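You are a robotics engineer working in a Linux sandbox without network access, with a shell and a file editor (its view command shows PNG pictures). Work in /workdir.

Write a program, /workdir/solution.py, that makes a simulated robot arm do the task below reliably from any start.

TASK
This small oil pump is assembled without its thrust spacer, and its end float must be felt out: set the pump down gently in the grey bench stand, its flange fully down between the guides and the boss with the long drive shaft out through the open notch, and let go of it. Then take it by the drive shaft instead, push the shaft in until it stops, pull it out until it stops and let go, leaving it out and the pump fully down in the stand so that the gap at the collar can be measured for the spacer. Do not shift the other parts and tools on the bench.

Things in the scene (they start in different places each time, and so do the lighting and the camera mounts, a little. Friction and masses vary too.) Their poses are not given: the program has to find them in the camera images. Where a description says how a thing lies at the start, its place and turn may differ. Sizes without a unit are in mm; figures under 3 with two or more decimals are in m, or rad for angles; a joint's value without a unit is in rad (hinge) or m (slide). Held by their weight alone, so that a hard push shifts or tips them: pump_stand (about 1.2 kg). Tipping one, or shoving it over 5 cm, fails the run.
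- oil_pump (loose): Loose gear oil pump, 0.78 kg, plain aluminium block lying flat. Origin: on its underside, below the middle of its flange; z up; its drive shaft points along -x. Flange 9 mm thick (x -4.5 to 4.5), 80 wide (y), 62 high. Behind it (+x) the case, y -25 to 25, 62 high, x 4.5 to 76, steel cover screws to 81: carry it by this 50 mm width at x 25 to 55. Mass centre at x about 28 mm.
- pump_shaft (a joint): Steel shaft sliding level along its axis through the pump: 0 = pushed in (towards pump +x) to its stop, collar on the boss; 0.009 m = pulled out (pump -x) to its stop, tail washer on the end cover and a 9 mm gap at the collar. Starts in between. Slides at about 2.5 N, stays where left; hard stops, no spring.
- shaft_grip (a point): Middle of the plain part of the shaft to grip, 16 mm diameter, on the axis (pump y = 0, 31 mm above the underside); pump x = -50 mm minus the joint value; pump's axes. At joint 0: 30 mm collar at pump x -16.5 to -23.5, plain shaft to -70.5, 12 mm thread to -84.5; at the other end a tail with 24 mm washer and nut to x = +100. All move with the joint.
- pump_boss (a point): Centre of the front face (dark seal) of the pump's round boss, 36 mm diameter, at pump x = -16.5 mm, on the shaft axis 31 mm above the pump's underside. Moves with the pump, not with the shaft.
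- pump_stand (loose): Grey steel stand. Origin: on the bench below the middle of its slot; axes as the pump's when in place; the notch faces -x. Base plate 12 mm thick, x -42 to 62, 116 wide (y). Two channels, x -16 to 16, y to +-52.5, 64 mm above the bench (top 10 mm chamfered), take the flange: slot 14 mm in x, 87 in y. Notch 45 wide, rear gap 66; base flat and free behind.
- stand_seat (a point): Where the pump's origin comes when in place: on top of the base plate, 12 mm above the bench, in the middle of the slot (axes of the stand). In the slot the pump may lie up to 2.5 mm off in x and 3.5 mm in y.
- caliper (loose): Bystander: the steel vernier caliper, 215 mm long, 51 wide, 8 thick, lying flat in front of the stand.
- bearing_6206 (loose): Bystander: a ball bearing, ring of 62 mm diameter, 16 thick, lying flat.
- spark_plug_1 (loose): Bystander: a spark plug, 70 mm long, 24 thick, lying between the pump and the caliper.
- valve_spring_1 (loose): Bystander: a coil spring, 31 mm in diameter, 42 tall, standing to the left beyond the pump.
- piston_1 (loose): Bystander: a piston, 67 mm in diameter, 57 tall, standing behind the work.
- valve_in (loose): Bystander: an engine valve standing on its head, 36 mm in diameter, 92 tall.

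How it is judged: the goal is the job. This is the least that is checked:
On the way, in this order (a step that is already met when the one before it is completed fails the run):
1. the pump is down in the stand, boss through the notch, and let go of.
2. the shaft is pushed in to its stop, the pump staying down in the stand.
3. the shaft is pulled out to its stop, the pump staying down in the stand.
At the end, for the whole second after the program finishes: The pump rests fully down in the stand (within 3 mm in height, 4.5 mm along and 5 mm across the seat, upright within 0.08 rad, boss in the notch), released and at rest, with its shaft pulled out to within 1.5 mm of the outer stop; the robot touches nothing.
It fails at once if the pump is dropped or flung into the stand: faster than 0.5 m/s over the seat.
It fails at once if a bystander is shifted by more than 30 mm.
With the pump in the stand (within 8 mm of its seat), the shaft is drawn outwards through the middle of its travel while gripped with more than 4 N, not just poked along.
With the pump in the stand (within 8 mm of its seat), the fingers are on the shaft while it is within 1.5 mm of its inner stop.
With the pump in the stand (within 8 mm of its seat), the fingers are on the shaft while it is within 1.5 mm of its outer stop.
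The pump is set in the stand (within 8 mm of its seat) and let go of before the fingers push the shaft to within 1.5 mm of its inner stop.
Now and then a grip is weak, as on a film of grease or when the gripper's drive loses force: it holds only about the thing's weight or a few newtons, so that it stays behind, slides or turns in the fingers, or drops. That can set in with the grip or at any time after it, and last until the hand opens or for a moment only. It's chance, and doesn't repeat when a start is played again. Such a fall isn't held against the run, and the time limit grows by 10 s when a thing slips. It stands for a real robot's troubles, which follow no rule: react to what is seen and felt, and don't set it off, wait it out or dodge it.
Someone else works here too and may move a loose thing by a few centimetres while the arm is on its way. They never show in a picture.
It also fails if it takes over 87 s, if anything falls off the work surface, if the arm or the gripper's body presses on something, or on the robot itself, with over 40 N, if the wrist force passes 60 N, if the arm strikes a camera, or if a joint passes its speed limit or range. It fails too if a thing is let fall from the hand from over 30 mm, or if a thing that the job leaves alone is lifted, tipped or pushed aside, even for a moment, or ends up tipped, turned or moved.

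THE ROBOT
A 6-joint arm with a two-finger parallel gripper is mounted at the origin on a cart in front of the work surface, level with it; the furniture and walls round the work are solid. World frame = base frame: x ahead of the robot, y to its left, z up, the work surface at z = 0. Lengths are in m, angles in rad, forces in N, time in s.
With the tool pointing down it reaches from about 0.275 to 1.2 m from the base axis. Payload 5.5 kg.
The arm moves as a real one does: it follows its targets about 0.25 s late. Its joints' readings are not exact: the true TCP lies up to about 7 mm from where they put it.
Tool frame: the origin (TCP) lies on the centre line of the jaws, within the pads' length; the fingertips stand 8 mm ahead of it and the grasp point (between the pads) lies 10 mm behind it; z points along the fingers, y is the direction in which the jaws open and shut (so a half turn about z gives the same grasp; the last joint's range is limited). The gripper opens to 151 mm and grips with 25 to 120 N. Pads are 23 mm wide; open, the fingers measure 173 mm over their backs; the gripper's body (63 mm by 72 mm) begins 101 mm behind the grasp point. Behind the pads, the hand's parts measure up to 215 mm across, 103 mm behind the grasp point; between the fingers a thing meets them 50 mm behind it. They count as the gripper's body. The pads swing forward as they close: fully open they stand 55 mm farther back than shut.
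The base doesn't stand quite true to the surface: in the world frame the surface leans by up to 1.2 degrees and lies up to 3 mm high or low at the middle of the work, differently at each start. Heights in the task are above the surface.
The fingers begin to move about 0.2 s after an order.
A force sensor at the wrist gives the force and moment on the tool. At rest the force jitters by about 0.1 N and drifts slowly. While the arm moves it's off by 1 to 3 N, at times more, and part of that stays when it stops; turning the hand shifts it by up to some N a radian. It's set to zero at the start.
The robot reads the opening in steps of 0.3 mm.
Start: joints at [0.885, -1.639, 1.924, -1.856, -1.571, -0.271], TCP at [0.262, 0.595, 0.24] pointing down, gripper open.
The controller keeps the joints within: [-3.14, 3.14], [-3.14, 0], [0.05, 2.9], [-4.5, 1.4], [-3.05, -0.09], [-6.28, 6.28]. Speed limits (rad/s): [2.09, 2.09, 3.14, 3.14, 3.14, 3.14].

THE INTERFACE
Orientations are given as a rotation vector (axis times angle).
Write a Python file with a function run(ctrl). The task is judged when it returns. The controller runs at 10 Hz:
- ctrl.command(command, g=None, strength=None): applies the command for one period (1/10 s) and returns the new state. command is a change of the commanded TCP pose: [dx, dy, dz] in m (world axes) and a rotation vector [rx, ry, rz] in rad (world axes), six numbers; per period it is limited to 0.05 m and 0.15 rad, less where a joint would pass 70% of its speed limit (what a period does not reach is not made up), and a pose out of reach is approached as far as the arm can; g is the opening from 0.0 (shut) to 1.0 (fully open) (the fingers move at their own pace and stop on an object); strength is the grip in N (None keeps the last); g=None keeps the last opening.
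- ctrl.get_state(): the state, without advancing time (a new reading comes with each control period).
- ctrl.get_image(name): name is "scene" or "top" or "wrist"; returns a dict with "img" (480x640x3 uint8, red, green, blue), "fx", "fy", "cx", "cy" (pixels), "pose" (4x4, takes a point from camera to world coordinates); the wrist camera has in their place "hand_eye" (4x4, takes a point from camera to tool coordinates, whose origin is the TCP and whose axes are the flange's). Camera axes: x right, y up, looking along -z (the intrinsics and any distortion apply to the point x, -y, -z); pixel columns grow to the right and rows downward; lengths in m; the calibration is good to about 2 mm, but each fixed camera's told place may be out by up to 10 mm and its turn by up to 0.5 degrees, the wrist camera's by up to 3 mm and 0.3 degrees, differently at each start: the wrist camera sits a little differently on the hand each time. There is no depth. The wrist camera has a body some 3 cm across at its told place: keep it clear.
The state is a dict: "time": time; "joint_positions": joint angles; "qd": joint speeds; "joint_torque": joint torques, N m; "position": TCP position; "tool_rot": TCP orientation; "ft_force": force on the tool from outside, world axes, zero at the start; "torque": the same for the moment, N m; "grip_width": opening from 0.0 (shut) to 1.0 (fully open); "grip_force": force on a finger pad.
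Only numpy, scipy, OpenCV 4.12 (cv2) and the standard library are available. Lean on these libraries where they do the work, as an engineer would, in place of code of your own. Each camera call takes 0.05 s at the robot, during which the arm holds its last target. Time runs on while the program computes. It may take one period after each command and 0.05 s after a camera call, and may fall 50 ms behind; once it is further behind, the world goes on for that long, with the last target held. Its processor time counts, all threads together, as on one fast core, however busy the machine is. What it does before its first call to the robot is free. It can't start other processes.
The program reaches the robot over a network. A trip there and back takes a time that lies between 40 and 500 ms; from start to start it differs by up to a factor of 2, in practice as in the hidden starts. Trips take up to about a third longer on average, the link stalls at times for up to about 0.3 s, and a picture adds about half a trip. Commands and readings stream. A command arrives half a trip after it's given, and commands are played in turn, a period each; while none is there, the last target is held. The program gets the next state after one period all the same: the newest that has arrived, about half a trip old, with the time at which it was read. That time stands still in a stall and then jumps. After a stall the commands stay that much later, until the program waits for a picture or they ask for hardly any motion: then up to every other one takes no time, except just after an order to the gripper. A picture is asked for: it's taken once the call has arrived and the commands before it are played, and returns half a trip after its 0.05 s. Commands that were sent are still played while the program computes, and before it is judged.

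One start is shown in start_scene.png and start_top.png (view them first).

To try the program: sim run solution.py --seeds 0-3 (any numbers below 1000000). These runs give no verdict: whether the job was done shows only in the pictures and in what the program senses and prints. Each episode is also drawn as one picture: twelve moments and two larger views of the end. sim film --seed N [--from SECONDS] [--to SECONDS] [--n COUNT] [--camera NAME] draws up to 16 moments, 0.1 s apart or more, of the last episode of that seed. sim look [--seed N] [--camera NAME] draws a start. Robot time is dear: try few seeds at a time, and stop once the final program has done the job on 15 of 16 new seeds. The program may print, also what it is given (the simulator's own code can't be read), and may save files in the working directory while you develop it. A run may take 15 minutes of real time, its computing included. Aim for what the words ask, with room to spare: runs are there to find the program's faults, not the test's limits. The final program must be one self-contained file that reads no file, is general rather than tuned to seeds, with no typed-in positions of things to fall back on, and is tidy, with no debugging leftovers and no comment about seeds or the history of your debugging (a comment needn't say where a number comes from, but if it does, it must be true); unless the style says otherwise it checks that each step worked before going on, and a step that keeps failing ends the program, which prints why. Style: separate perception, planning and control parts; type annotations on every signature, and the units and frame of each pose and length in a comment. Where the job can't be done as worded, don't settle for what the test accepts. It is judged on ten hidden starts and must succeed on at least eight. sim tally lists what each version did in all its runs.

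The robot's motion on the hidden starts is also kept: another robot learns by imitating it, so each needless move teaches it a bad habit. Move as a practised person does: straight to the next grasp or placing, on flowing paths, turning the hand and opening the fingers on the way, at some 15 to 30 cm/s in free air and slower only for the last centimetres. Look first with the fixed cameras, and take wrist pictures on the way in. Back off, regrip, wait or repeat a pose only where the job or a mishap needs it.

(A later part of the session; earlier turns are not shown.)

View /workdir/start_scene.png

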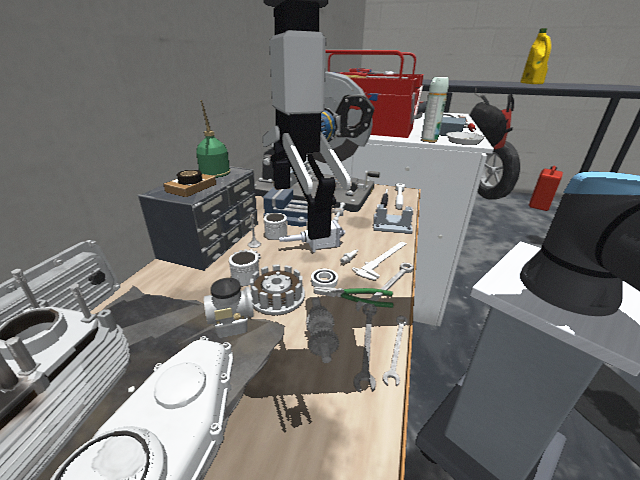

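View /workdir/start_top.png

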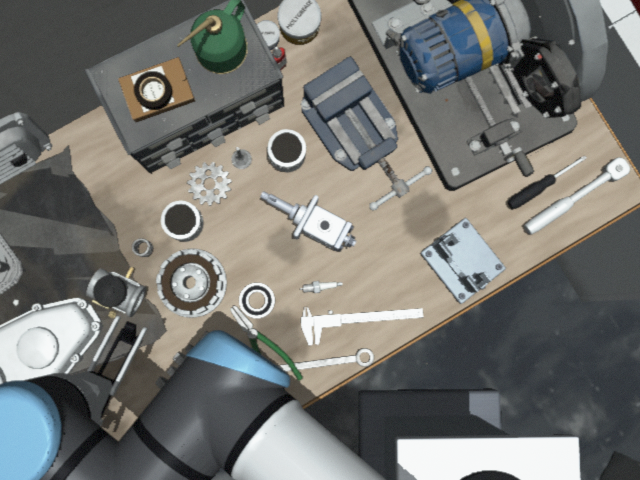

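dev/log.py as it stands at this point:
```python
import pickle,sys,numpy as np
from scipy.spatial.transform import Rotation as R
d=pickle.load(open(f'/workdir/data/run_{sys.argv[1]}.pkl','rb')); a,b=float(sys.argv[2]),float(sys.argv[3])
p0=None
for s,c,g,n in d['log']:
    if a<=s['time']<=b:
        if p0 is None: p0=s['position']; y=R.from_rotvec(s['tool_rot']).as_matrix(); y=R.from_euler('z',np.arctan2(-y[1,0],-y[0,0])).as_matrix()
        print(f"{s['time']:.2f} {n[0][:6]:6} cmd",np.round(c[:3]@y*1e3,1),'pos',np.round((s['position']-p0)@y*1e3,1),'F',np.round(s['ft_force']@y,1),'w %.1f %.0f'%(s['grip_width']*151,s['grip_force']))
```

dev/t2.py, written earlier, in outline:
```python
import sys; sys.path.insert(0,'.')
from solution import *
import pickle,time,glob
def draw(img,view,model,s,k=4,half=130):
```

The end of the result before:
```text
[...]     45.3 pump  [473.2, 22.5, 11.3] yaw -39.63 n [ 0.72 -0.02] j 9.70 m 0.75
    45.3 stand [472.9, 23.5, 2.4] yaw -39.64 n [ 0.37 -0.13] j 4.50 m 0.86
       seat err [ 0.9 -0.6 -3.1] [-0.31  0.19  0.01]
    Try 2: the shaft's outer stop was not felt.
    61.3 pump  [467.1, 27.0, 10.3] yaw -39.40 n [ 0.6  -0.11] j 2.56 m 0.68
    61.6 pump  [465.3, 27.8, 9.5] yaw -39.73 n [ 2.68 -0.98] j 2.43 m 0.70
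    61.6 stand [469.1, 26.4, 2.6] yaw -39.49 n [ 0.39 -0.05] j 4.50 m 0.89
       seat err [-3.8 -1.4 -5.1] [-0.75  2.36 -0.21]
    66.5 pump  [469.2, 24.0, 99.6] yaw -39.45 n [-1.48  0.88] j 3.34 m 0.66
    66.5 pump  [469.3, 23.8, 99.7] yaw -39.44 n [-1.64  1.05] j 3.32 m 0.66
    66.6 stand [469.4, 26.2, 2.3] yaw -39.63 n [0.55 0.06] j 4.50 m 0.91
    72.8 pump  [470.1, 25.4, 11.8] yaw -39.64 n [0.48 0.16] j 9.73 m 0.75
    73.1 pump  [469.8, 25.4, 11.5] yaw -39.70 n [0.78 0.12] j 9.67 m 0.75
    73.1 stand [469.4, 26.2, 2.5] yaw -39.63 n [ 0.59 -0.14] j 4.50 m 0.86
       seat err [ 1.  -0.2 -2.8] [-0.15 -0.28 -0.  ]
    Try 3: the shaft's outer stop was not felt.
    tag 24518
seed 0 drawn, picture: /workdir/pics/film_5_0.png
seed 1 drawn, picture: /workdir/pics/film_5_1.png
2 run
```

```bash
cd /workdir; python3 dev/log.py 56224 9.5 31; cat > dev/pics.py <<'E'
import sys; sys.path.insert(0,'dev')
from t2 import *
out=[]
for a in sys.argv[1:]:
    tag,i=a.split(':'); i=int(i); d=pickle.load(open(f'data/run_{tag}.pkl','rb'))
    sh=d['pics'][i][1]; F=[f for f in d['fits'] if f[0]==i]
    k=3; img=cv2.resize(np.ascontiguousarray(sh['img'][10:330,170:410,::-1]),None,fx=k,fy=k,interpolation=cv2.INTER_CUBIC)
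    for isp in (True,False):
        G=[f for f in F if f[1]==isp and f[4]]
        if not G: continue
        f=max(G,key=lambda f:f[4][2]); v=View(sh,f[2]); v.clear=f[3]
        p,n,u=(x[0] for x in v.outlines((PUMP if isp else STAND).edges,f[4][0][None],np.array([f[4][1]]))); o,st=v.nearest_edges(p,n,2.)
        for q,oo,ss in zip(p[u],o[u],st[u]): cv2.circle(img,tuple(np.round((q-[170,10]+.5)*k-.5).astype(int).tolist()),1,((0,255,0) if isp else (255,255,0)) if abs(oo)<1 and ss>.04 else (0,0,255),-1)
    out.append(img)
n=3
while len(out)%n: out.append(out[0]*0)
cv2.imwrite('m.png',np.vstack([np.hstack(out[i:i+n]) for i in range(0,len(out),n)]))
E
python3 dev/pics.py 56224:2 56224:3 56224:4 24518:2 24518:3 24518:4
```

View /workdir/m.png

```text
9.92 move   cmd [ 0.3 -0.  -1. ] pos [0. 0. 0.] F [-0.4 -0.7 -8.1] w 48.1 94
10.02 move   cmd [ 0.8 -0.  -2.8] pos [-0. -0. -0.] F [-0.4 -0.8 -8. ] w 48.1 94
10.12 move   cmd [ 1.2 -0.1 -4.8] pos [-0. -0. -0.] F [-0.4 -0.6 -8.2] w 48.1 94
10.22 move   cmd [ 0.9 -0.1 -6.9] pos [-0. -0. -0.] F [-0.5 -0.7 -8. ] w 48.1 94
10.32 move   cmd [ 0.1 -0.1 -8.9] pos [ 0.   0.  -0.2] F [-0.4 -0.6 -7.8] w 48.1 94
10.34 move   cmd [-0.  -0.1 -9.5] pos [ 0.1  0.  -0.2] F [-0.4 -0.7 -7.9] w 48.1 94
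10.44 move   cmd [-0.  -0.1 -9.5] pos [ 0.4  0.  -1.2] F [-1.1 -0.4 -7.8] w 48.1 94
10.60 move   cmd [-0.  -0.1 -9.5] pos [ 1.4 -0.  -5.3] F [-0.  -0.3 -7.4] w 48.1 94
10.72 move   cmd [-0.  -0.1 -8.9] pos [  2.4  -0.  -11.5] F [ 0.3 -0.4 -7. ] w 48.1 94
10.82 move   cmd [-0. -0. -7.] pos [  2.9  -0.  -18.5] F [ 0.4 -1.4 -7.8] w 48.1 94
10.91 move   cmd [-0. -0. -5.] pos [  3.2  -0.1 -25.3] F [ 0.7 -0.1 -8.1] w 48.1 94
11.01 move   cmd [-0. -0. -3.] pos [  3.3  -0.2 -33.7] F [-0.1 -0.6 -8.2] w 48.1 94
11.08 move   cmd [-0. -0. -1.] pos [  3.3  -0.2 -40.1] F [-0.  -1.  -9.1] w 48.1 94
11.18 feel   cmd [0. 0. 0.] pos [  3.3  -0.3 -48.6] F [-1.1 -0.9 -9.1] w 48.1 94
11.29 feel   cmd [0. 0. 0.] pos [  3.2  -0.4 -57.2] F [-0.5 -1.5 -8.8] w 48.1 94
11.35 feel   cmd [0. 0. 0.] pos [  3.2  -0.4 -61.1] F [-0.8 -1.1 -8.4] w 48.1 94
11.45 feel   cmd [0. 0. 0.] pos [  3.2  -0.5 -66.9] F [-0.1 -0.8 -9.4] w 48.1 94
11.60 feel   cmd [0. 0. 0.] pos [  3.1  -0.6 -73. ] F [-0.7 -0.6 -8.3] w 48.1 94
11.73 feel   cmd [0. 0. 0.] pos [  3.   -0.6 -75.9] F [ 0.3 -0.2 -8.2] w 48.1 94
11.81 feel   cmd [0. 0. 0.] pos [  3.1  -0.6 -76.6] F [-0.3 -0.5 -8.2] w 48.1 94
11.91 feel   cmd [-0.  -0.  -0.6] pos [  3.1  -0.6 -77.2] F [-0.  -0.2 -8.1] w 48.1 94
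12.03 feel   cmd [-0.  -0.  -0.6] pos [  3.1  -0.6 -77.5] F [-0.  -0.4 -8.4] w 48.1 94
12.12 feel   cmd [-0.  -0.  -0.3] pos [  3.1  -0.6 -77.6] F [-0.1 -0.1 -8.3] w 48.1 94
12.22 feel   cmd [-0.  -0.  -0.1] pos [  3.1  -0.6 -77.7] F [-0.3 -0.3 -8.3] w 48.1 94
12.31 feel   cmd [-0. -0. -0.] pos [  3.1  -0.6 -77.7] F [-0.3 -0.3 -8.2] w 48.1 94
12.42 feel   cmd [-0. -0. -0.] pos [  3.1  -0.6 -77.8] F [-0.5 -0.4 -8.3] w 48.1 94
12.53 feel   cmd [-0.  -0.  -0.1] pos [  3.1  -0.6 -78.2] F [-0.4 -0.1 -8.3] w 48.1 94
12.62 feel   cmd [-0.  -0.  -0.4] pos [  3.1  -0.6 -78.6] F [-0.3 -0.1 -8.2] w 48.1 94
12.72 feel   cmd [-0.  -0.  -0.4] pos [  3.1  -0.6 -78.9] F [-0.4 -0.1 -8.1] w 48.1 94
12.80 feel   cmd [-0.  -0.  -0.3] pos [  3.1  -0.6 -79.1] F [-0.8 -0.3 -6.3] w 48.1 94
12.90 feel   cmd [-0.  -0.  -0.1] pos [  3.2  -0.5 -79.1] F [-0.8 -0.4 -5.1] w 48.1 95
12.99 feel   cmd [-0. -0. -0.] pos [  3.3  -0.5 -79.1] F [-0.8 -0.7 -3.8] w 48.1 95
13.09 feel   cmd [-0. -0. -0.] pos [  3.4  -0.4 -79.1] F [-1.2 -0.9 -1.6] w 48.1 95
13.22 feel   cmd [0.  0.  0.9] pos [  3.6  -0.2 -79.3] F [-2.  -1.9  3.7] w 48.1 96
13.32 releas cmd [0. 0. 0.] pos [  3.8  -0.  -79.3] F [-2.5 -2.9  8.3] w 48.1 96
13.40 releas cmd [0. 0. 0.] pos [  3.9   0.1 -79.3] F [-3.3 -3.3 10.9] w 48.1 96
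13.50 releas cmd [0. 0. 0.] pos [  4.1   0.2 -79.4] F [-3.9 -3.7 13.4] w 48.1 97
13.56 move   cmd [0.  0.  1.8] pos [  4.2   0.2 -79.4] F [-3.9 -3.8 13.7] w 48.1 97
13.66 move   cmd [0.1 0.1 5.3] pos [  4.1   0.2 -79.3] F [-0.9 -1.1  6. ] w 48.1 96
13.82 move   cmd [0.1 0.2 8.8] pos [  3.7  -0.1 -79.5] F [-0.4 -1.2  0. ] w 53.1 0
13.89 move   cmd [ 0.1  0.3 12.4] pos [  3.6  -0.2 -79.5] F [-0.5 -0.5  0.1] w 65.1 0
14.00 move   cmd [ 0.1  0.3 15. ] pos [  3.7  -0.2 -79.3] F [-0.7 -0.5  0.2] w 77.9 0
14.10 move   cmd [ 0.1  0.3 12.4] pos [  3.6  -0.2 -78.3] F [-0.9 -0.6  0.2] w 77.9 0
14.22 move   cmd [0.1 0.2 8.8] pos [  3.6  -0.1 -74.7] F [-0.2 -0.5 -0.8] w 77.9 0
14.32 move   cmd [0.1 0.1 5.3] pos [  3.7  -0.  -68.6] F [-0.7 -0.8 -0.4] w 77.9 0
14.43 move   cmd [0.  0.  1.8] pos [  3.9   0.3 -58.6] F [-0.5 -1.  -1.1] w 77.9 0
14.53 settle cmd [0. 0. 0.] pos [  4.2   0.7 -47. ] F [-0.5 -0.1  0.4] w 77.9 0
14.63 settle cmd [0. 0. 0.] pos [  4.5   1.  -34.4] F [ 0.1 -0.7 -0.5] w 77.9 0
14.69 settle cmd [0. 0. 0.] pos [  4.5   1.2 -28.3] F [-0.3 -0.5 -0.1] w 77.9 0
14.78 settle cmd [0. 0. 0.] pos [  4.6   1.3 -20.5] F [-0.4 -0.3  1.2] w 77.9 0
14.91 settle cmd [0. 0. 0.] pos [  4.5   1.4 -13.8] F [-0.1 -1.3 -0.4] w 77.9 0
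15.94 move   cmd [-2.  -0.  -0.2] pos [ 4.4  1.3 -7.9] F [-0.4 -0.8 -0.2] w 77.9 0
16.03 move   cmd [-5.9 -0.1 -0.7] pos [ 4.3  1.3 -7.9] F [-0.2 -0.8 -0.1] w 77.9 0
16.13 move   cmd [-9.9 -0.2 -1.2] pos [ 4.4  1.3 -7.9] F [-0.3 -0.9 -0.1] w 77.9 0
16.23 move   cmd [-13.8  -0.3  -1.6] pos [ 4.4  1.3 -7.8] F [-0.2 -0.8 -0.2] w 77.9 0
16.30 move   cmd [-16.5  -0.3  -1.9] pos [ 4.3  1.3 -7.9] F [-0.1 -0.8 -0.3] w 77.9 0
16.33 move   cmd [-13.5  -0.3  -1.8] pos [ 4.3  1.3 -7.9] F [-0.1 -0.9 -0.1] w 77.9 0
16.43 move   cmd [-11.   -0.2  -3.6] pos [ 3.6  1.3 -7.9] F [ 0.3 -1.4 -0.2] w 77.9 0
16.55 move   cmd [-8.5 -0.2 -5.9] pos [ 0.5  1.3 -8.3] F [ 0.  -0.4 -0.4] w 62.3 0
16.73 move   cmd [-6.  -0.1 -8.2] pos [-11.5   1.2  -9.6] F [-0.3  0.1  0.2] w 46.1 0
16.81 move   cmd [ -3.4  -0.1 -10.7] pos [-19.5   1.1 -10.6] F [ 0.3 -0.   0.6] w 46.1 0
16.92 move   cmd [ -0.8  -0.  -13. ] pos [-33.3   0.9 -12.2] F [ 0.1 -0.5 -0.9] w 46.1 0
17.02 move   cmd [  0.    0.  -13.9] pos [-46.1   0.7 -14.1] F [-0.5 -0.9  0.8] w 46.1 0
17.12 move   cmd [  0.   0. -10.] pos [-57.8   0.5 -17.2] F [-1.  -0.1  1.5] w 46.1 0
17.22 move   cmd [ 0.   0.  -5.9] pos [-67.7   0.3 -21.9] F [-0.4 -0.7 -0.3] w 46.1 0
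17.32 move   cmd [ 0.  0. -2.] pos [-75.3   0.1 -28.7] F [-1.1 -0.9  0.3] w 46.1 0
17.45 settle cmd [0. 0. 0.] pos [-81.7   0.1 -41.1] F [-0.7 -1.4 -0.7] w 46.1 0
17.54 settle cmd [0. 0. 0.] pos [-84.    0.  -51.5] F [-1.3  0.1 -1.5] w 46.1 0
17.64 settle cmd [0. 0. 0.] pos [-85.4  -0.1 -63.2] F [-0.7  0.7 -1.3] w 46.1 0
17.74 settle cmd [0. 0. 0.] pos [-86.1  -0.1 -73. ] F [-0.9 -1.3 -0.5] w 46.1 0
17.81 settle cmd [0. 0. 0.] pos [-86.5  -0.3 -78.1] F [-0.3 -0.7 -0.4] w 46.1 0
17.94 grip   cmd [0. 0. 0.] pos [-86.8  -0.4 -84.3] F [-0.6 -0.2  0. ] w 46.1 0
18.04 hold_u cmd [0. 0. 0.] pos [-86.9  -0.4 -86.5] F [-0.2 -0.3  0.2] w 46.1 0
18.14 hold_u cmd [0. 0. 0.] pos [-86.9  -0.4 -87.6] F [-0.4 -0.6  0.2] w 46.1 0
18.23 hold_u cmd [0. 0. 0.] pos [-86.9  -0.4 -88.1] F [-0.1 -0.7 -0.1] w 46.1 0
18.33 hold_u cmd [0. 0. 0.] pos [-86.9  -0.4 -88.3] F [ 0.  -0.4  0.1] w 46.1 0
18.38 hold_u cmd [0. 0. 0.] pos [-86.9  -0.4 -88.4] F [-0.2 -0.4  0.1] w 46.1 0
18.53 hold_u cmd [0. 0. 0.] pos [-86.9  -0.4 -88.5] F [-0.  -0.5  0.1] w 35.8 0
18.64 hold_u cmd [0. 0. 0.] pos [-86.9  -0.4 -88.5] F [-0.2 -0.7  0.2] w 18.4 0
18.74 hold_u cmd [0. 0. 0.] pos [-86.8  -0.2 -88.3] F [-2.2 -1.7  6. ] w 13.1 42
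18.77 move   cmd [ 0.2 -0.  -0. ] pos [-86.8  -0.2 -88.3] F [-2.2 -1.7  5.7] w 13.1 42
18.87 move   cmd [ 0.5 -0.  -0. ] pos [-86.8  -0.2 -88.3] F [-2.1 -1.5  5.7] w 13.1 42
19.03 move   cmd [ 0.8 -0.  -0. ] pos [-86.8  -0.2 -88.3] F [-2.1 -1.7  5.6] w 13.1 42
19.13 move   cmd [ 1.1 -0.  -0. ] pos [-86.8  -0.2 -88.3] F [-2.1 -1.5  5.7] w 13.1 42
19.21 move   cmd [ 1.3 -0.  -0. ] pos [-86.8  -0.2 -88.3] F [-2.1 -1.6  5.6] w 13.1 42
19.27 move   cmd [ 1.1 -0.  -0. ] pos [-86.8  -0.2 -88.3] F [-2.4 -1.7  5.8] w 13.1 42
19.41 move   cmd [ 0.8 -0.  -0. ] pos [-86.7  -0.2 -88.3] F [-2.7 -1.9  6.1] w 13.1 42
19.52 move   cmd [ 0.5 -0.  -0. ] pos [-86.4  -0.2 -88.3] F [-2.7 -1.7  6.4] w 13.1 42
19.62 move   cmd [ 0.2 -0.  -0. ] pos [-85.8  -0.2 -88.3] F [-2.9 -1.3  6.3] w 13.1 42
19.73 feel   cmd [0. 0. 0.] pos [-84.8  -0.2 -88.3] F [-3.1 -1.6  6.7] w 13.1 42
19.83 feel   cmd [0. 0. 0.] pos [-83.7  -0.2 -88.3] F [-2.9 -1.9  6.3] w 13.1 42
19.93 feel   cmd [0. 0. 0.] pos [-82.7  -0.2 -88.3] F [-2.9 -1.8  6.6] w 13.1 42
19.98 feel   cmd [0. 0. 0.] pos [-82.3  -0.2 -88.3] F [-2.8 -1.9  6.8] w 13.1 42
20.14 feel   cmd [ 0.2 -0.  -0. ] pos [-81.2  -0.2 -88.3] F [-2.9 -1.8  6.8] w 13.1 42
20.24 feel   cmd [ 0.6 -0.  -0. ] pos [-80.9  -0.2 -88.3] F [-3.1 -1.8  6.8] w 13.1 42
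20.34 feel   cmd [ 0.6 -0.  -0. ] pos [-80.7  -0.2 -88.3] F [-3.3 -1.5  7. ] w 13.1 42
20.44 feel   cmd [ 0.4 -0.  -0. ] pos [-80.7  -0.2 -88.3] F [-3.6 -1.1  7.1] w 13.1 42
20.52 feel   cmd [ 0.1 -0.  -0. ] pos [-80.6  -0.2 -88.3] F [-3.6 -1.3  7.1] w 13.1 42
20.58 feel   cmd [ 0. -0. -0.] pos [-80.6  -0.2 -88.3] F [-3.6 -1.   7.1] w 13.1 42
20.73 feel   cmd [ 0. -0. -0.] pos [-80.4  -0.2 -88.3] F [-3.8 -0.7  6.8] w 13.1 42
20.82 feel   cmd [ 0.2 -0.  -0. ] pos [-80.   -0.1 -88.2] F [-3.6 -0.8  7. ] w 13.1 42
20.93 feel   cmd [ 0.4 -0.  -0. ] pos [-79.6  -0.1 -88.2] F [-3.7 -0.8  6.5] w 13.1 42
21.03 feel   cmd [ 0.4 -0.  -0. ] pos [-79.2  -0.1 -88.3] F [-3.7 -0.5  6.7] w 13.1 42
21.11 feel   cmd [ 0.4 -0.  -0. ] pos [-79.1  -0.1 -88.3] F [-3.5 -0.4  6.9] w 13.1 42
21.21 feel   cmd [ 0.2 -0.  -0. ] pos [-78.9  -0.1 -88.3] F [-3.7 -0.6  6.9] w 13.1 42
21.34 feel   cmd [ 0.1 -0.  -0. ] pos [-78.8  -0.1 -88.3] F [-3.7 -0.5  6.9] w 13.1 42
21.42 feel   cmd [ 0.2 -0.  -0. ] pos [-78.6  -0.1 -88.2] F [-3.9 -0.4  7. ] w 13.1 42
21.52 feel   cmd [ 0.2 -0.  -0. ] pos [-78.3  -0.1 -88.2] F [-3.9 -0.5  6.9] w 13.1 42
21.64 feel   cmd [ 0.3 -0.  -0. ] pos [-78.1  -0.2 -88.3] F [-7.9 -1.4  9.4] w 13.1 42
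21.73 feel   cmd [ 0.2 -0.  -0. ] pos [-77.9  -0.2 -88.3] F [-6.8 -0.9  8.8] w 13.1 42
21.82 feel   cmd [-0.6  0.   0. ] pos [-77.6  -0.2 -88.3] F [-6.7 -0.6  8.9] w 13.1 42
21.91 move   cmd [-0.1  0.   0. ] pos [-77.5  -0.2 -88.3] F [-6.8 -0.8  9.1] w 13.1 42
21.98 move   cmd [-0.4  0.   0. ] pos [-77.3  -0.2 -88.3] F [-6.9 -0.8  9.1] w 13.1 42
22.07 move   cmd [-0.7  0.   0. ] pos [-77.2  -0.2 -88.3] F [-6.9 -0.8  9. ] w 13.1 42
22.15 move   cmd [-1.  0.  0.] pos [-77.   -0.1 -88.3] F [-7.2 -0.6  8.9] w 13.1 42
22.15 move   cmd [-1.3  0.   0. ] pos [-77.   -0.1 -88.3] F [-7.2 -0.6  8.9] w 13.1 42
22.41 move   cmd [-1.4  0.   0. ] pos [-76.9  -0.1 -88.3] F [-5.5  0.   7.5] w 13.1 42
22.51 move   cmd [-1.4  0.   0. ] pos [-76.9  -0.1 -88.2] F [-2.9  0.2  5.6] w 13.1 42
22.64 move   cmd [-1.3  0.   0. ] pos [-77.   -0.1 -88.2] F [0.9 0.2 2.8] w 13.1 41
22.74 move   cmd [-1.  0.  0.] pos [-77.3  -0.2 -88.2] F [ 1.7 -0.1  2.5] w 13.1 41
22.84 move   cmd [-0.7  0.   0. ] pos [-78.   -0.2 -88.2] F [1.8 0.2 2.3] w 13.1 41
22.84 move   cmd [-0.4  0.   0. ] pos [-78.   -0.2 -88.2] F [1.8 0.2 2.3] w 13.1 41
22.94 move   cmd [-0.1  0.   0. ] pos [-78.9  -0.2 -88.2] F [ 1.4 -0.2  2.8] w 13.1 41
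23.13 feel   cmd [0. 0. 0.] pos [-81.2  -0.2 -88.2] F [ 2.2 -0.5  2.9] w 13.1 41
23.21 feel   cmd [0. 0. 0.] pos [-82.2  -0.2 -88.2] F [ 1.8 -0.9  3.4] w 13.1 41
23.32 feel   cmd [0. 0. 0.] pos [-83.6  -0.2 -88.2] F [ 2.  -0.8  2.9] w 13.1 41
23.43 feel   cmd [0. 0. 0.] pos [-84.6  -0.1 -88.1] F [ 2.1 -0.7  3.2] w 13.1 41
23.54 feel   cmd [0. 0. 0.] pos [-85.5  -0.1 -88.1] F [ 2.  -0.6  3.2] w 13.1 41
23.64 feel   cmd [-0.3  0.   0. ] pos [-86.   -0.1 -88.1] F [ 2.2 -1.1  3. ] w 13.1 41
23.72 feel   cmd [-0.5  0.   0. ] pos [-86.2  -0.1 -88.1] F [ 2.2 -1.2  3.3] w 13.1 41
23.81 feel   cmd [-0.2  0.   0. ] pos [-86.3  -0.1 -88.1] F [ 2.4 -1.1  3.2] w 13.1 41
23.88 feel   cmd [-0.2  0.   0. ] pos [-86.4  -0.1 -88.1] F [ 2.3 -1.1  3. ] w 13.1 41
23.98 feel   cmd [-0.1  0.   0. ] pos [-86.4  -0.1 -88.1] F [ 2.4 -1.2  3.2] w 13.1 41
24.05 feel   cmd [-0.1  0.   0. ] pos [-86.4  -0.1 -88.1] F [ 2.3 -1.   2.9] w 13.1 41
24.06 feel   cmd [-0.  0.  0.] pos [-86.5  -0.1 -88.1] F [ 2.4 -1.1  2.9] w 13.1 41
24.32 feel   cmd [-0.  0.  0.] pos [-87.   -0.1 -88.1] F [ 2.5 -1.1  3.2] w 13.1 41
24.42 feel   cmd [-0.5  0.   0. ] pos [-87.2  -0.1 -88.1] F [ 2.6 -1.1  3.4] w 13.1 41
24.48 feel   cmd [-0.2  0.   0. ] pos [-87.3  -0.1 -88.1] F [ 2.5 -1.2  3.1] w 13.1 41
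24.58 feel   cmd [-0.1  0.   0. ] pos [-87.5  -0.1 -88.1] F [ 2.5 -1.   3.4] w 13.1 41
24.73 feel   cmd [-0.2  0.   0. ] pos [-87.6  -0.1 -88.1] F [ 2.1 -1.4  3.4] w 13.1 41
24.82 feel   cmd [-0.1  0.   0. ] pos [-87.7  -0.1 -88.1] F [ 2.2 -1.3  3.3] w 13.1 41
24.94 feel   cmd [-0.1  0.   0. ] pos [-87.9  -0.1 -88.1] F [ 2.2 -1.1  3.2] w 13.1 41
25.04 feel   cmd [-0.2  0.   0. ] pos [-88.1  -0.1 -88.1] F [ 2.5 -1.2  3.2] w 13.1 41
25.14 feel   cmd [-0.2  0.   0. ] pos [-88.3  -0.1 -88.1] F [ 2.4 -1.3  3.4] w 13.1 41
25.18 feel   cmd [-0.2  0.   0. ] pos [-88.4  -0.1 -88.1] F [ 2.4 -1.3  3.3] w 13.1 41
25.26 feel   cmd [-0.1  0.   0. ] pos [-88.6  -0.1 -88.1] F [ 2.4 -1.3  3.2] w 13.1 41
25.43 feel   cmd [-0.1  0.   0. ] pos [-88.8  -0.1 -88.1] F [ 2.3 -1.2  3.1] w 13.1 41
25.54 feel   cmd [-0.3  0.   0. ] pos [-89.   -0.1 -88.1] F [ 2.4 -1.1  3.4] w 13.1 41
25.61 feel   cmd [-0.2  0.   0. ] pos [-89.1  -0.1 -88.1] F [ 2.5 -1.1  3.3] w 13.1 41
25.69 feel   cmd [-0.1  0.   0. ] pos [-89.2  -0.1 -88.1] F [ 2.2 -1.3  3.6] w 13.1 41
25.78 feel   cmd [-0.2  0.   0. ] pos [-89.4  -0.1 -88.1] F [ 2.2 -1.   3.7] w 13.1 41
25.78 feel   cmd [-0.2  0.   0. ] pos [-89.4  -0.1 -88.1] F [ 2.2 -1.   3.7] w 13.1 41
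26.03 feel   cmd [0. 0. 0.] pos [-89.8  -0.1 -88.1] F [ 2.4 -1.2  3.9] w 13.1 41
26.14 feel   cmd [-0.4  0.   0. ] pos [-90.   -0.1 -88.1] F [ 2.5 -1.1  3.6] w 13.1 41
26.20 feel   cmd [-0.2  0.   0. ] pos [-90.1  -0.1 -88.1] F [ 2.4 -1.5  3.6] w 13.1 41
26.30 feel   cmd [-0.1  0.   0. ] pos [-90.2  -0.1 -88.1] F [ 2.4 -1.2  3.5] w 13.1 41
26.45 feel   cmd [-0.1  0.   0. ] pos [-90.5  -0.1 -88.1] F [ 2.4 -1.5  3.6] w 13.1 41
26.51 feel   cmd [-0.2  0.   0. ] pos [-90.5  -0.1 -88.1] F [ 2.4 -1.4  3.7] w 13.1 41
26.61 feel   cmd [-0.1  0.   0. ] pos [-90.7  -0.1 -88.1] F [ 2.5 -1.5  3.8] w 13.1 41
26.74 feel   cmd [-0.2  0.   0. ] pos [-91.   -0.1 -88.1] F [ 2.4 -1.6  3.5] w 13.1 41
26.84 feel   cmd [-0.3  0.   0. ] pos [-91.1  -0.1 -88.1] F [ 4.  -1.5  2.4] w 13.1 41
26.92 feel   cmd [-0.1  0.   0. ] pos [-91.2  -0.1 -88.1] F [ 4.9 -1.5  2. ] w 13.1 41
26.92 feel   cmd [-0.1  0.   0. ] pos [-91.2  -0.1 -88.1] F [ 4.9 -1.5  2. ] w 13.1 41
27.08 feel   cmd [0. 0. 0.] pos [-91.4  -0.1 -88.1] F [ 5.  -1.   1.7] w 13.1 41
27.18 feel   cmd [-0.2  0.   0. ] pos [-91.5  -0.1 -88. ] F [ 4.9 -0.9  1.7] w 13.1 41
27.29 feel   cmd [-0.1  0.   0. ] pos [-91.7  -0.1 -88.1] F [ 4.9 -0.7  1.6] w 13.1 41
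27.43 feel   cmd [-0.1  0.   0. ] pos [-91.9  -0.1 -88.1] F [ 4.8 -0.6  1.7] w 13.1 41
27.54 feel   cmd [-0.3  0.   0. ] pos [-92.1  -0.1 -88. ] F [ 4.9 -0.5  1.7] w 13.1 41
27.64 feel   cmd [-0.2  0.   0. ] pos [-92.2  -0.1 -88. ] F [ 4.7 -0.7  1.7] w 13.1 41
27.75 feel   cmd [-0.1  0.   0. ] pos [-92.4  -0.1 -88. ] F [ 4.8 -0.8  1.8] w 13.1 41
27.82 feel   cmd [-0.2  0.   0. ] pos [-92.5  -0.1 -88.1] F [ 4.7 -0.8  1.8] w 13.1 41
27.93 feel   cmd [-0.1  0.   0. ] pos [-92.6  -0.1 -88.1] F [ 4.8 -0.9  1.7] w 13.1 41
27.98 feel   cmd [-0.2  0.   0. ] pos [-92.7  -0.1 -88. ] F [ 4.6 -0.9  1.6] w 13.1 41
28.07 feel   cmd [-0.1  0.   0. ] pos [-92.9  -0.1 -88. ] F [ 4.7 -0.8  2.1] w 13.1 41
28.23 feel   cmd [-0.2  0.   0. ] pos [-93.2  -0.1 -88. ] F [ 4.6 -0.9  1.7] w 13.1 41
28.33 feel   cmd [-0.3  0.   0. ] pos [-93.3  -0.1 -88.1] F [ 4.6 -0.7  1.8] w 13.1 41
28.42 feel   cmd [-0.1  0.   0. ] pos [-93.4  -0.1 -88.1] F [ 4.5 -0.9  2.1] w 13.1 41
28.42 feel   cmd [-0.1  0.   0. ] pos [-93.4  -0.1 -88.1] F [ 4.5 -0.9  2.1] w 13.1 41
28.42 feel   cmd [0. 0. 0.] pos [-93.4  -0.1 -88.1] F [ 4.5 -0.9  2.1] w 13.1 41
28.73 feel   cmd [0. 0. 0.] pos [-93.8  -0.1 -88. ] F [ 4.7 -0.5  1.7] w 13.1 41
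28.84 feel   cmd [-0.4  0.   0. ] pos [-94.   -0.1 -88. ] F [ 4.6 -0.5  1.7] w 13.1 41
28.94 feel   cmd [-0.2  0.   0. ] pos [-94.2  -0.1 -88. ] F [ 4.7 -0.4  2. ] w 13.1 41
29.05 feel   cmd [-0.1  0.   0. ] pos [-94.3  -0.1 -88. ] F [ 4.5 -0.5  1.9] w 13.1 41
29.15 feel   cmd [-0.1  0.   0. ] pos [-94.4  -0.1 -88. ] F [ 4.9 -0.6  1.9] w 13.1 41
29.25 feel   cmd [-0.1  0.   0. ] pos [-94.5  -0.1 -88. ] F [ 4.6 -0.7  1.9] w 13.1 41
29.34 feel   cmd [-0.1  0.   0. ] pos [-94.6  -0.1 -88. ] F [ 4.6 -0.5  2. ] w 13.1 41
29.41 feel   cmd [-0.1  0.   0. ] pos [-94.8  -0.  -88. ] F [ 4.8 -0.7  2.1] w 13.1 41
29.51 feel   cmd [-0.1  0.   0. ] pos [-94.9  -0.1 -88. ] F [ 4.5 -0.6  1.7] w 13.1 41
29.64 feel   cmd [-0.2  0.   0. ] pos [-95.2  -0.  -88. ] F [ 4.7 -0.5  1.6] w 13.1 41
29.68 releas cmd [0. 0. 0.] pos [-95.2  -0.1 -88. ] F [ 4.6 -0.6  1.6] w 13.1 41
29.77 releas cmd [0. 0. 0.] pos [-95.4  -0.1 -88. ] F [ 4.7 -0.5  1.7] w 13.1 41
29.88 releas cmd [0. 0. 0.] pos [-95.5  -0.1 -88. ] F [ 4.5 -0.4  1.7] w 13.1 41
29.98 move   cmd [0.  0.  3.2] pos [-95.6  -0.  -88. ] F [ 4.4 -0.3  1.8] w 13.1 41
30.14 move   cmd [0.  0.  9.2] pos [-95.8  -0.  -88. ] F [ 4.7 -0.5  2. ] w 13.1 41
30.15 move   cmd [ 0.   0.  15.4] pos [-95.8  -0.  -88. ] F [ 4.7 -0.7  2. ] w 13.1 41
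30.33 move   cmd [ 0.   0.  21.5] pos [-96.6  -0.3 -88.4] F [-0.3 -0.5 -0.1] w 24.9 0
30.42 move   cmd [ 0.  0. 27.] pos [-96.7  -0.4 -88.5] F [-0.  -0.2 -0.3] w 38.3 0
30.49 move   cmd [ 0.   0.  25.9] pos [-96.8  -0.4 -88.2] F [-0.3 -0.1 -0.3] w 50.3 0
30.64 move   cmd [ 0.7  0.  19.8] pos [-96.8  -0.5 -85.5] F [-0.5 -1.  -0.8] w 74.3 0
30.74 move   cmd [ 5.   0.  13.4] pos [-96.8  -0.5 -80. ] F [-1.8 -0.5 -0.9] w 77.9 0
30.84 move   cmd [9.3 0.  8.3] pos [-96.7  -0.3 -69.7] F [-0.4 -0.1 -1.3] w 77.9 0
30.92 move   cmd [14.7  0.1  4. ] pos [-96.5  -0.2 -58.3] F [ 0.2 -0.9 -1.5] w 77.9 0
```

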